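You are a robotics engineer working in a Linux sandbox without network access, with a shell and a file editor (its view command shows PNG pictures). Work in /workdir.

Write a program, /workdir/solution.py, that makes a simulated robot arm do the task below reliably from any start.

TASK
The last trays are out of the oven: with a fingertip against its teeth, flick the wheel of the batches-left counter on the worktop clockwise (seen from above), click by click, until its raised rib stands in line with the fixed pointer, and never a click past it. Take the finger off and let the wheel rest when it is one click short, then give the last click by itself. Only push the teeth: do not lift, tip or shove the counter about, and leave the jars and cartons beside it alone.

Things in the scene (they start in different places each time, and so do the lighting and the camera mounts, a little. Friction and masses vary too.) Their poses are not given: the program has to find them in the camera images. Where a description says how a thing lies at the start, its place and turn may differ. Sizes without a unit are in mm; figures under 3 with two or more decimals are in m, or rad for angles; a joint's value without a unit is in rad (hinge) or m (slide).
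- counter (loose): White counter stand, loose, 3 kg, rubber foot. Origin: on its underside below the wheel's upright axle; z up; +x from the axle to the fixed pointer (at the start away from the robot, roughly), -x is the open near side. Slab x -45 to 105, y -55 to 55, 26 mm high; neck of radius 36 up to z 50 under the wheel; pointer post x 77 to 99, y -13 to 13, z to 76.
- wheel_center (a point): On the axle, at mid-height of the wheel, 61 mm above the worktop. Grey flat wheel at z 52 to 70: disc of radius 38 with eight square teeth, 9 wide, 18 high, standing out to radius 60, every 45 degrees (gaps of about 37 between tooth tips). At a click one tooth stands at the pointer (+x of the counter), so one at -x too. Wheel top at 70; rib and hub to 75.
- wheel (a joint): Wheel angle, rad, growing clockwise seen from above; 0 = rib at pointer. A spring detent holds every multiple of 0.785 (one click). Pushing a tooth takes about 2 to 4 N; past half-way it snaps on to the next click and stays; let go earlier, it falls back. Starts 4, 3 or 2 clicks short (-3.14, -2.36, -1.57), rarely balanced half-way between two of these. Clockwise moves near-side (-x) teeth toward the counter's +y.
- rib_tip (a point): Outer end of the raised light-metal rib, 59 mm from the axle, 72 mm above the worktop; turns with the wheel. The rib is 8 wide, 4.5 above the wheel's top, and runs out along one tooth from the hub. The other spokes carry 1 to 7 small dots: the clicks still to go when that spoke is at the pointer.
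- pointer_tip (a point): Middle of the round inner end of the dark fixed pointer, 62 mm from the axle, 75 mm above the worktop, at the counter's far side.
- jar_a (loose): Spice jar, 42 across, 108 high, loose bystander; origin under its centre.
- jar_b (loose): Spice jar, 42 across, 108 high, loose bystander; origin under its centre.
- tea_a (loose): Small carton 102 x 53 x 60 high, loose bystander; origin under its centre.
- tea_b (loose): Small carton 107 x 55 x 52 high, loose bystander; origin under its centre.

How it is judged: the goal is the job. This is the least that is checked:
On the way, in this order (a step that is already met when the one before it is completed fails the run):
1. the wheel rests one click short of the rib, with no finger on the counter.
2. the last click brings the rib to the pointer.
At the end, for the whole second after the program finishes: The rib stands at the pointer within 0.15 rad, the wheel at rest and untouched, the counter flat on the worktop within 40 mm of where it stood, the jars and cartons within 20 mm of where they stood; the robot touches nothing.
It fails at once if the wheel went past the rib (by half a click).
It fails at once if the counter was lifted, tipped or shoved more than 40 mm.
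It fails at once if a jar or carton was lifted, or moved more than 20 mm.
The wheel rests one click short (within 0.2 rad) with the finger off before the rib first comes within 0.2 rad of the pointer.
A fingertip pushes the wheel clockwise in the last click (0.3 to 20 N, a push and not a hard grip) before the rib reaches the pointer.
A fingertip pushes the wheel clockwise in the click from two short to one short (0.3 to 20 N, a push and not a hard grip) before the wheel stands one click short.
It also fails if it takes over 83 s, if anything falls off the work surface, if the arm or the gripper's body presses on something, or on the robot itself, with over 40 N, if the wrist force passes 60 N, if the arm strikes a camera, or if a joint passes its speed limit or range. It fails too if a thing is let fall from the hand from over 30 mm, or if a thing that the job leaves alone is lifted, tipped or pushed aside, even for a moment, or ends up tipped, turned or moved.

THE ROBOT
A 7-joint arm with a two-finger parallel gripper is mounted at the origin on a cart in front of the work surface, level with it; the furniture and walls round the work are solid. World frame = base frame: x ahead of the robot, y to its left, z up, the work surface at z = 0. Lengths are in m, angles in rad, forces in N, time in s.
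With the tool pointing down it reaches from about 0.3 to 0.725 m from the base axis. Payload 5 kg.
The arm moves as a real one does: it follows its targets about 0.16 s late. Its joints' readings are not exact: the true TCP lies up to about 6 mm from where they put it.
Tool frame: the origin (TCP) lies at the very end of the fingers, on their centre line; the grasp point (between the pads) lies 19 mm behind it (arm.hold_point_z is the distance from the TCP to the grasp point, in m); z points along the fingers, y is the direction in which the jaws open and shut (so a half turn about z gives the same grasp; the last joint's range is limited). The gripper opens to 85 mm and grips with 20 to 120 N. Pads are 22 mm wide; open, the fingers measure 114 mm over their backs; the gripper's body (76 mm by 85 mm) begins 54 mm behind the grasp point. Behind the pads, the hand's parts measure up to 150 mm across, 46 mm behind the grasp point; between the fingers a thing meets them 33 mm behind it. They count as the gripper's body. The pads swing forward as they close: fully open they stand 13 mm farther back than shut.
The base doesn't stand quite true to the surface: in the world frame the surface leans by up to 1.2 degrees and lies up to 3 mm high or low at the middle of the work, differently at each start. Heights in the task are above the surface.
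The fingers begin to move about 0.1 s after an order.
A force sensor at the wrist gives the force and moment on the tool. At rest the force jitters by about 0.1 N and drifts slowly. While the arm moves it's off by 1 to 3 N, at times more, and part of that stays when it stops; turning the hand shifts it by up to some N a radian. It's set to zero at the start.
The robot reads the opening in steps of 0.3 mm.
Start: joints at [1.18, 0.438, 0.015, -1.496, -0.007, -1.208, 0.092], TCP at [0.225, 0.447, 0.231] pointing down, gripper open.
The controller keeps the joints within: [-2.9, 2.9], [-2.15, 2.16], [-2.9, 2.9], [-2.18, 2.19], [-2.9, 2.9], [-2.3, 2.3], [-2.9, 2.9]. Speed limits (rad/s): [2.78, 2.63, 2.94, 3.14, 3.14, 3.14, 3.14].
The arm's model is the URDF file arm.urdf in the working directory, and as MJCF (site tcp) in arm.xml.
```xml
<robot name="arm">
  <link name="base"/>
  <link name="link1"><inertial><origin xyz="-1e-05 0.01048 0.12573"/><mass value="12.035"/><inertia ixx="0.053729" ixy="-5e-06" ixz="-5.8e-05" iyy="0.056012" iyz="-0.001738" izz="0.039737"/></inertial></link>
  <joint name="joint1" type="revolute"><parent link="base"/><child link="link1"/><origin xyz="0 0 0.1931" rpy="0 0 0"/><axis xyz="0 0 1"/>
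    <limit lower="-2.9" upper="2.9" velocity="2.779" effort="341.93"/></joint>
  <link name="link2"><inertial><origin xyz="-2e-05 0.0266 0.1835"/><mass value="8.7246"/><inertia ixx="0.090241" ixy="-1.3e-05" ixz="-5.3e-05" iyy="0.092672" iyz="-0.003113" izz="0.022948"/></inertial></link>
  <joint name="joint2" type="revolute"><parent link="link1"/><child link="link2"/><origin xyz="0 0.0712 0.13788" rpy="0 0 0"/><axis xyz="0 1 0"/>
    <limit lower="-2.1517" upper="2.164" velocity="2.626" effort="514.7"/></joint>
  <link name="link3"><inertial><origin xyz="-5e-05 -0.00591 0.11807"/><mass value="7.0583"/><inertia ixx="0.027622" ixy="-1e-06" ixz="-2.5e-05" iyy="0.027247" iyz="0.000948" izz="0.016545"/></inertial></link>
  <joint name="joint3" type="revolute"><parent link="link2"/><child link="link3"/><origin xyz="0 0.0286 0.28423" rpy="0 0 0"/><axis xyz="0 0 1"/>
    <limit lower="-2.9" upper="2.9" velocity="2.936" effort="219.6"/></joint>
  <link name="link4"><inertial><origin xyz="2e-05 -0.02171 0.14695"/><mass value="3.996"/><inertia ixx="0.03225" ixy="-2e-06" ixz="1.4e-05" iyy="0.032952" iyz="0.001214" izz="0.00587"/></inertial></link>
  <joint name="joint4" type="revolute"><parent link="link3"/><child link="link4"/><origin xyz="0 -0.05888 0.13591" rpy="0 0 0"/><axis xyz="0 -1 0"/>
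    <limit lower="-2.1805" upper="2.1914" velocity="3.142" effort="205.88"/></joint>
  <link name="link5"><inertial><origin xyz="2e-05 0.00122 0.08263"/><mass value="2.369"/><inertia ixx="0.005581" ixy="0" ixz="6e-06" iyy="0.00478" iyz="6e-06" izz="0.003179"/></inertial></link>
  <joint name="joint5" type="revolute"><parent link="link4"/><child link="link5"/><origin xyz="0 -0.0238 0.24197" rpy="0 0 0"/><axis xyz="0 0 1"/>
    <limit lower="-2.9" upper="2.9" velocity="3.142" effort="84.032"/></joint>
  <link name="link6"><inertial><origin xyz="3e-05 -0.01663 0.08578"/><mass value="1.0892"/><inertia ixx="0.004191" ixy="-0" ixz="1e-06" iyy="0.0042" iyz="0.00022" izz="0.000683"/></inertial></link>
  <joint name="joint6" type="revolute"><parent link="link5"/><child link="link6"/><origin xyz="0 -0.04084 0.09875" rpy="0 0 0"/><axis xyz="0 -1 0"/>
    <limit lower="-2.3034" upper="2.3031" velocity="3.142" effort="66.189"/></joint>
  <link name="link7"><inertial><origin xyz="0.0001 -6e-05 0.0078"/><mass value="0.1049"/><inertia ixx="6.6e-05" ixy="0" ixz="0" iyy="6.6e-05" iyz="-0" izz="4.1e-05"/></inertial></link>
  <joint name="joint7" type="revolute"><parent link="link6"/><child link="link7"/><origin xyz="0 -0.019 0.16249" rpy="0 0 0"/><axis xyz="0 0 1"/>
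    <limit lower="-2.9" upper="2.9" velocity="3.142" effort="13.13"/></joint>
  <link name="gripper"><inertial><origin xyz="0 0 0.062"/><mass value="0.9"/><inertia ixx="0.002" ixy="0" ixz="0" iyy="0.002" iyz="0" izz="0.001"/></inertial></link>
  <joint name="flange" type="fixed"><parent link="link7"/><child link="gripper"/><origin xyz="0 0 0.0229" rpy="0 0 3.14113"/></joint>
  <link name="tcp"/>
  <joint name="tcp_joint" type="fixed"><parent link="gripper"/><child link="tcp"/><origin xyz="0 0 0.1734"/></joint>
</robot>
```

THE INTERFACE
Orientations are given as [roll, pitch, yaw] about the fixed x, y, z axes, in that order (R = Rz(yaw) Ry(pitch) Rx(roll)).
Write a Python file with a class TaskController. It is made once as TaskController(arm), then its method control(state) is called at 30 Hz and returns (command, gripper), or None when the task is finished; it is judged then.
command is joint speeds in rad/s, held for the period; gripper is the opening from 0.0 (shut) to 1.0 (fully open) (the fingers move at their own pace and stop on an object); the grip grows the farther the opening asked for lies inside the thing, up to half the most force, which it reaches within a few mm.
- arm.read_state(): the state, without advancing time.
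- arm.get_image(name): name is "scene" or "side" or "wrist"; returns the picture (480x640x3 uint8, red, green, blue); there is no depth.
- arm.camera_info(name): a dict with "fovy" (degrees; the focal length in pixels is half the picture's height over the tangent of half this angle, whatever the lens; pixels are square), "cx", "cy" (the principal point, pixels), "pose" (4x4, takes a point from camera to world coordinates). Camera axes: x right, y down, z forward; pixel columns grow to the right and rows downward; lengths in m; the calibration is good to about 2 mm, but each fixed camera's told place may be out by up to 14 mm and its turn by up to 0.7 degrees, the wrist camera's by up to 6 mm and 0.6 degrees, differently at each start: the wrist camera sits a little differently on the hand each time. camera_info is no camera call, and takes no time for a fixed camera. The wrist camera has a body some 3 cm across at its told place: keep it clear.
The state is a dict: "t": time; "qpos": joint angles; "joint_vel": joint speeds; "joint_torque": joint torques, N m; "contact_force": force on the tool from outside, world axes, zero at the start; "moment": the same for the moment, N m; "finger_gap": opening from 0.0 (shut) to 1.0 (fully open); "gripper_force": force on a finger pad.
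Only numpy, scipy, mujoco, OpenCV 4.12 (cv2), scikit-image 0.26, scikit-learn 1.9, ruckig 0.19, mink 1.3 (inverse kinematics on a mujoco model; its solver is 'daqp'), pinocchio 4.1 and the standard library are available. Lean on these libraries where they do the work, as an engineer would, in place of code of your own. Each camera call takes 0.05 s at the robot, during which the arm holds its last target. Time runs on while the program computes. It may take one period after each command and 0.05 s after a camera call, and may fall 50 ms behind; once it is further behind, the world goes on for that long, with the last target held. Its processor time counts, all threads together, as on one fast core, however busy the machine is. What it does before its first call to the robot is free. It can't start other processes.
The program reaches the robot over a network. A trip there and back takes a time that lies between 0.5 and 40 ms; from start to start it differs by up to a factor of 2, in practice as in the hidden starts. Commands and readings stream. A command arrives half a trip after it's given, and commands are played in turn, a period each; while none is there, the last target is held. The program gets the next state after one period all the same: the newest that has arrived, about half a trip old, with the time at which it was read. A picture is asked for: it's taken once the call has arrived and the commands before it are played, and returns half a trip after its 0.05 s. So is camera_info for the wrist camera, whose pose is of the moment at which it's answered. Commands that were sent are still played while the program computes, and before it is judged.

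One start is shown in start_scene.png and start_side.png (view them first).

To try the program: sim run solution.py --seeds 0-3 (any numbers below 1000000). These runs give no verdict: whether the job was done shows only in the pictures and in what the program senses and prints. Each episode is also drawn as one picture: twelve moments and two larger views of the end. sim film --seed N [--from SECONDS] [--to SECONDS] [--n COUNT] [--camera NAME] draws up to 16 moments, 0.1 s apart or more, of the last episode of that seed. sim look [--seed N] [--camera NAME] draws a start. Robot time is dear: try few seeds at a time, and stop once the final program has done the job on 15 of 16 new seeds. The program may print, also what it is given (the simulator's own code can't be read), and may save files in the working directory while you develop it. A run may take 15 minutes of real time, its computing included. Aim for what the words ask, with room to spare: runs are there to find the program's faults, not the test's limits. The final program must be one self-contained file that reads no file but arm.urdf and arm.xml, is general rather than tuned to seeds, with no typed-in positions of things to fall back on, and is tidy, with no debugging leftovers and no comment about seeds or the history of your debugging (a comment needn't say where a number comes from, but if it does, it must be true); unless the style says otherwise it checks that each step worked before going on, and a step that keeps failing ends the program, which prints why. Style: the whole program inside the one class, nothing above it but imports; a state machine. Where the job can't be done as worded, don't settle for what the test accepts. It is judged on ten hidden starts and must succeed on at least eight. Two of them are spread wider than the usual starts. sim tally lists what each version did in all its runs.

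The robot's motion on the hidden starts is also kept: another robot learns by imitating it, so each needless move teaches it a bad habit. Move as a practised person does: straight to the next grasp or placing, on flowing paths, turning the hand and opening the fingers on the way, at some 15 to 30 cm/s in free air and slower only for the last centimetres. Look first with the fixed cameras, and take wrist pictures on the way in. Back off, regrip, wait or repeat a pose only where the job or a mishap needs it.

View /workdir/start_scene.png

View /workdir/start_side.png

```bash
cd /workdir; ls -la; cat arm.xml; sim --help; sim run --help; sim look --help; nproc
```

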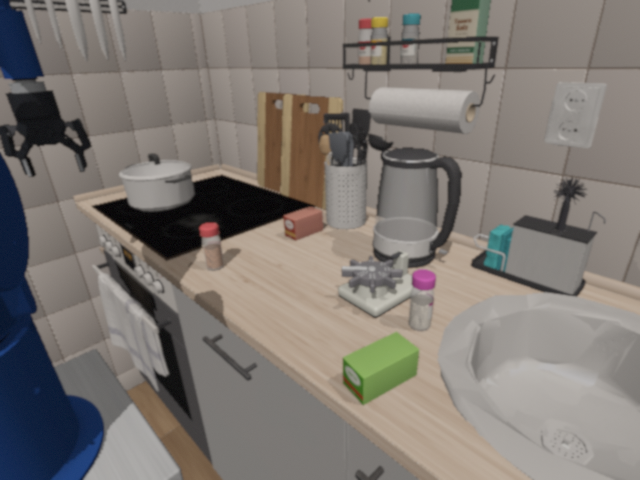

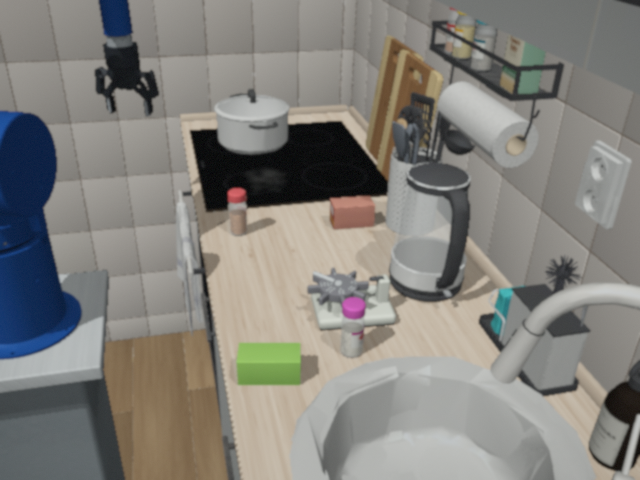

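```text
total 720
drwxr-xr-x  3 agent agent   4096 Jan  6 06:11 .
drwxr-xr-x 23 root  root    4096 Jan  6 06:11 ..
-rw-r--r--  1 agent agent   3484 Jan  1  1970 arm.urdf
-rw-r--r--  1 agent agent   2420 Jan  1  1970 arm.xml
drwxr-xr-x  2 agent agent   4096 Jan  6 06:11 pics
-rw-r--r--  1 agent agent 351311 Jan  1  1970 start_scene.png
-rw-r--r--  1 agent agent 364183 Jan  1  1970 start_side.png
<mujoco model="arm">
  <compiler angle="radian" eulerseq="XYZ"/>
  <worldbody>
    <body name="link1" pos="0 0 0.1931" euler="0 0 0">
      <joint name="joint1" axis="0 0 1" range="-2.9 2.9" armature="19.1"/>
      <inertial pos="-1e-05 0.01048 0.12573" mass="12.035" fullinertia="0.053729 0.056012 0.039737 -5e-06 -5.8e-05 -0.001738"/>
      <body name="link2" pos="0 0.0712 0.13788" euler="0 0 0">
        <joint name="joint2" axis="0 1 0" range="-2.1517 2.164" armature="32.9"/>
        <inertial pos="-2e-05 0.0266 0.1835" mass="8.7246" fullinertia="0.090241 0.092672 0.022948 -1.3e-05 -5.3e-05 -0.003113"/>
        <body name="link3" pos="0 0.0286 0.28423" euler="0 0 0">
          <joint name="joint3" axis="0 0 1" range="-2.9 2.9" armature="10.7"/>
          <inertial pos="-5e-05 -0.00591 0.11807" mass="7.0583" fullinertia="0.027622 0.027247 0.016545 -1e-06 -2.5e-05 0.000948"/>
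          <body name="link4" pos="0 -0.05888 0.13591" euler="0 0 0">
            <joint name="joint4" axis="0 -1 0" range="-2.1805 2.1914" armature="6.31"/>
            <inertial pos="2e-05 -0.02171 0.14695" mass="3.996" fullinertia="0.03225 0.032952 0.00587 -2e-06 1.4e-05 0.001214"/>
            <body name="link5" pos="0 -0.0238 0.24197" euler="0 0 0">
              <joint name="joint5" axis="0 0 1" range="-2.9 2.9" armature="0.652"/>
              <inertial pos="2e-05 0.00122 0.08263" mass="2.369" fullinertia="0.005581 0.00478 0.003179 0 6e-06 6e-06"/>
              <body name="link6" pos="0 -0.04084 0.09875" euler="0 0 0">
                <joint name="joint6" axis="0 -1 0" range="-2.3034 2.3031" armature="0.427"/>
                <inertial pos="3e-05 -0.01663 0.08578" mass="1.0892" fullinertia="0.004191 0.0042 0.000683 -0 1e-06 0.00022"/>
                <body name="link7" pos="0 -0.019 0.16249" euler="0 0 0">
                  <joint name="joint7" axis="0 0 1" range="-2.9 2.9" armature="0.0923"/>
                  <inertial pos="0.0001 -6e-05 0.0078" mass="0.1049" fullinertia="6.6e-05 6.6e-05 4.1e-05 0 0 -0"/>
                  <body name="gripper" pos="0 0 0.0229" euler="0 0 3.14113">
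                    <inertial pos="0 0 0.062" mass="0.9" diaginertia="0.002 0.002 0.001"/>
                    <site name="tcp" pos="0 0 0.1734"/>
                  </body>
                </body>
              </body>
            </body>
          </body>
        </body>
      </body>
    </body>
  </worldbody>
</mujoco>usage: sim [-h] {run,look,film,tally} ...

positional arguments:
  {run,look,film,tally}

options:
  -h, --help            show this help message and exit
usage: sim run [-h] [--seeds SEEDS] [--film] program

positional arguments:
  program

options:
  -h, --help     show this help message and exit
  --seeds SEEDS
  --film
usage: sim look [-h] [--seed SEED] [--camera CAMERA]

options:
  -h, --help       show this help message and exit
  --seed SEED
  --camera CAMERA
4
```

```bash
cd /workdir; for s in 0 1 2; do sim look --seed $s; done; sim look --seed 0 --camera wrist; ls -la pics; sim film --help; sim tally
```

```text
picture: /workdir/pics/look_1.png
picture: /workdir/pics/look_2.png
picture: /workdir/pics/look_3.png
picture: /workdir/pics/look_4.png
total 1488
drwxr-xr-x 2 agent agent   4096 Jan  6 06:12 .
drwxr-xr-x 3 agent agent   4096 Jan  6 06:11 ..
-rw-r--r-- 1 agent agent 337188 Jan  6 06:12 look_1.png
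-rw-r--r-- 1 agent agent 348364 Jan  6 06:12 look_2.png
-rw-r--r-- 1 agent agent 355693 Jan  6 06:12 look_3.png
-rw-r--r-- 1 agent agent 463377 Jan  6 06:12 look_4.png
usage: sim film [-h] [--seed SEED] [--from START] [--to STOP] [--n N]
                [--camera CAMERA]

options:
  -h, --help       show this help message and exit
  --seed SEED
  --from START
  --to STOP
  --n N
  --camera CAMERA
no runs yet
```

```bash
cd /workdir; for s in 3 4 5 6 7 8; do sim look --seed $s; done; python -c "
import cv2,numpy as np
im=[cv2.imread(f'pics/look_{i}.png') for i in [1,2,3,5,6,7,8,9,10]]
print([i.shape for i in im])
cv2.imwrite('m.png',np.vstack([np.hstack(im[i:i+3]) for i in (0,3,6)]))"
```

View /workdir/m.png

View /workdir/pics/look_4.png

```text
picture: /workdir/pics/look_5.png
picture: /workdir/pics/look_6.png
picture: /workdir/pics/look_7.png
picture: /workdir/pics/look_8.png
picture: /workdir/pics/look_9.png
picture: /workdir/pics/look_10.png
[(480, 640, 3), (480, 640, 3), (480, 640, 3), (480, 640, 3), (480, 640, 3), (480, 640, 3), (480, 640, 3), (480, 640, 3), (480, 640, 3)]
```

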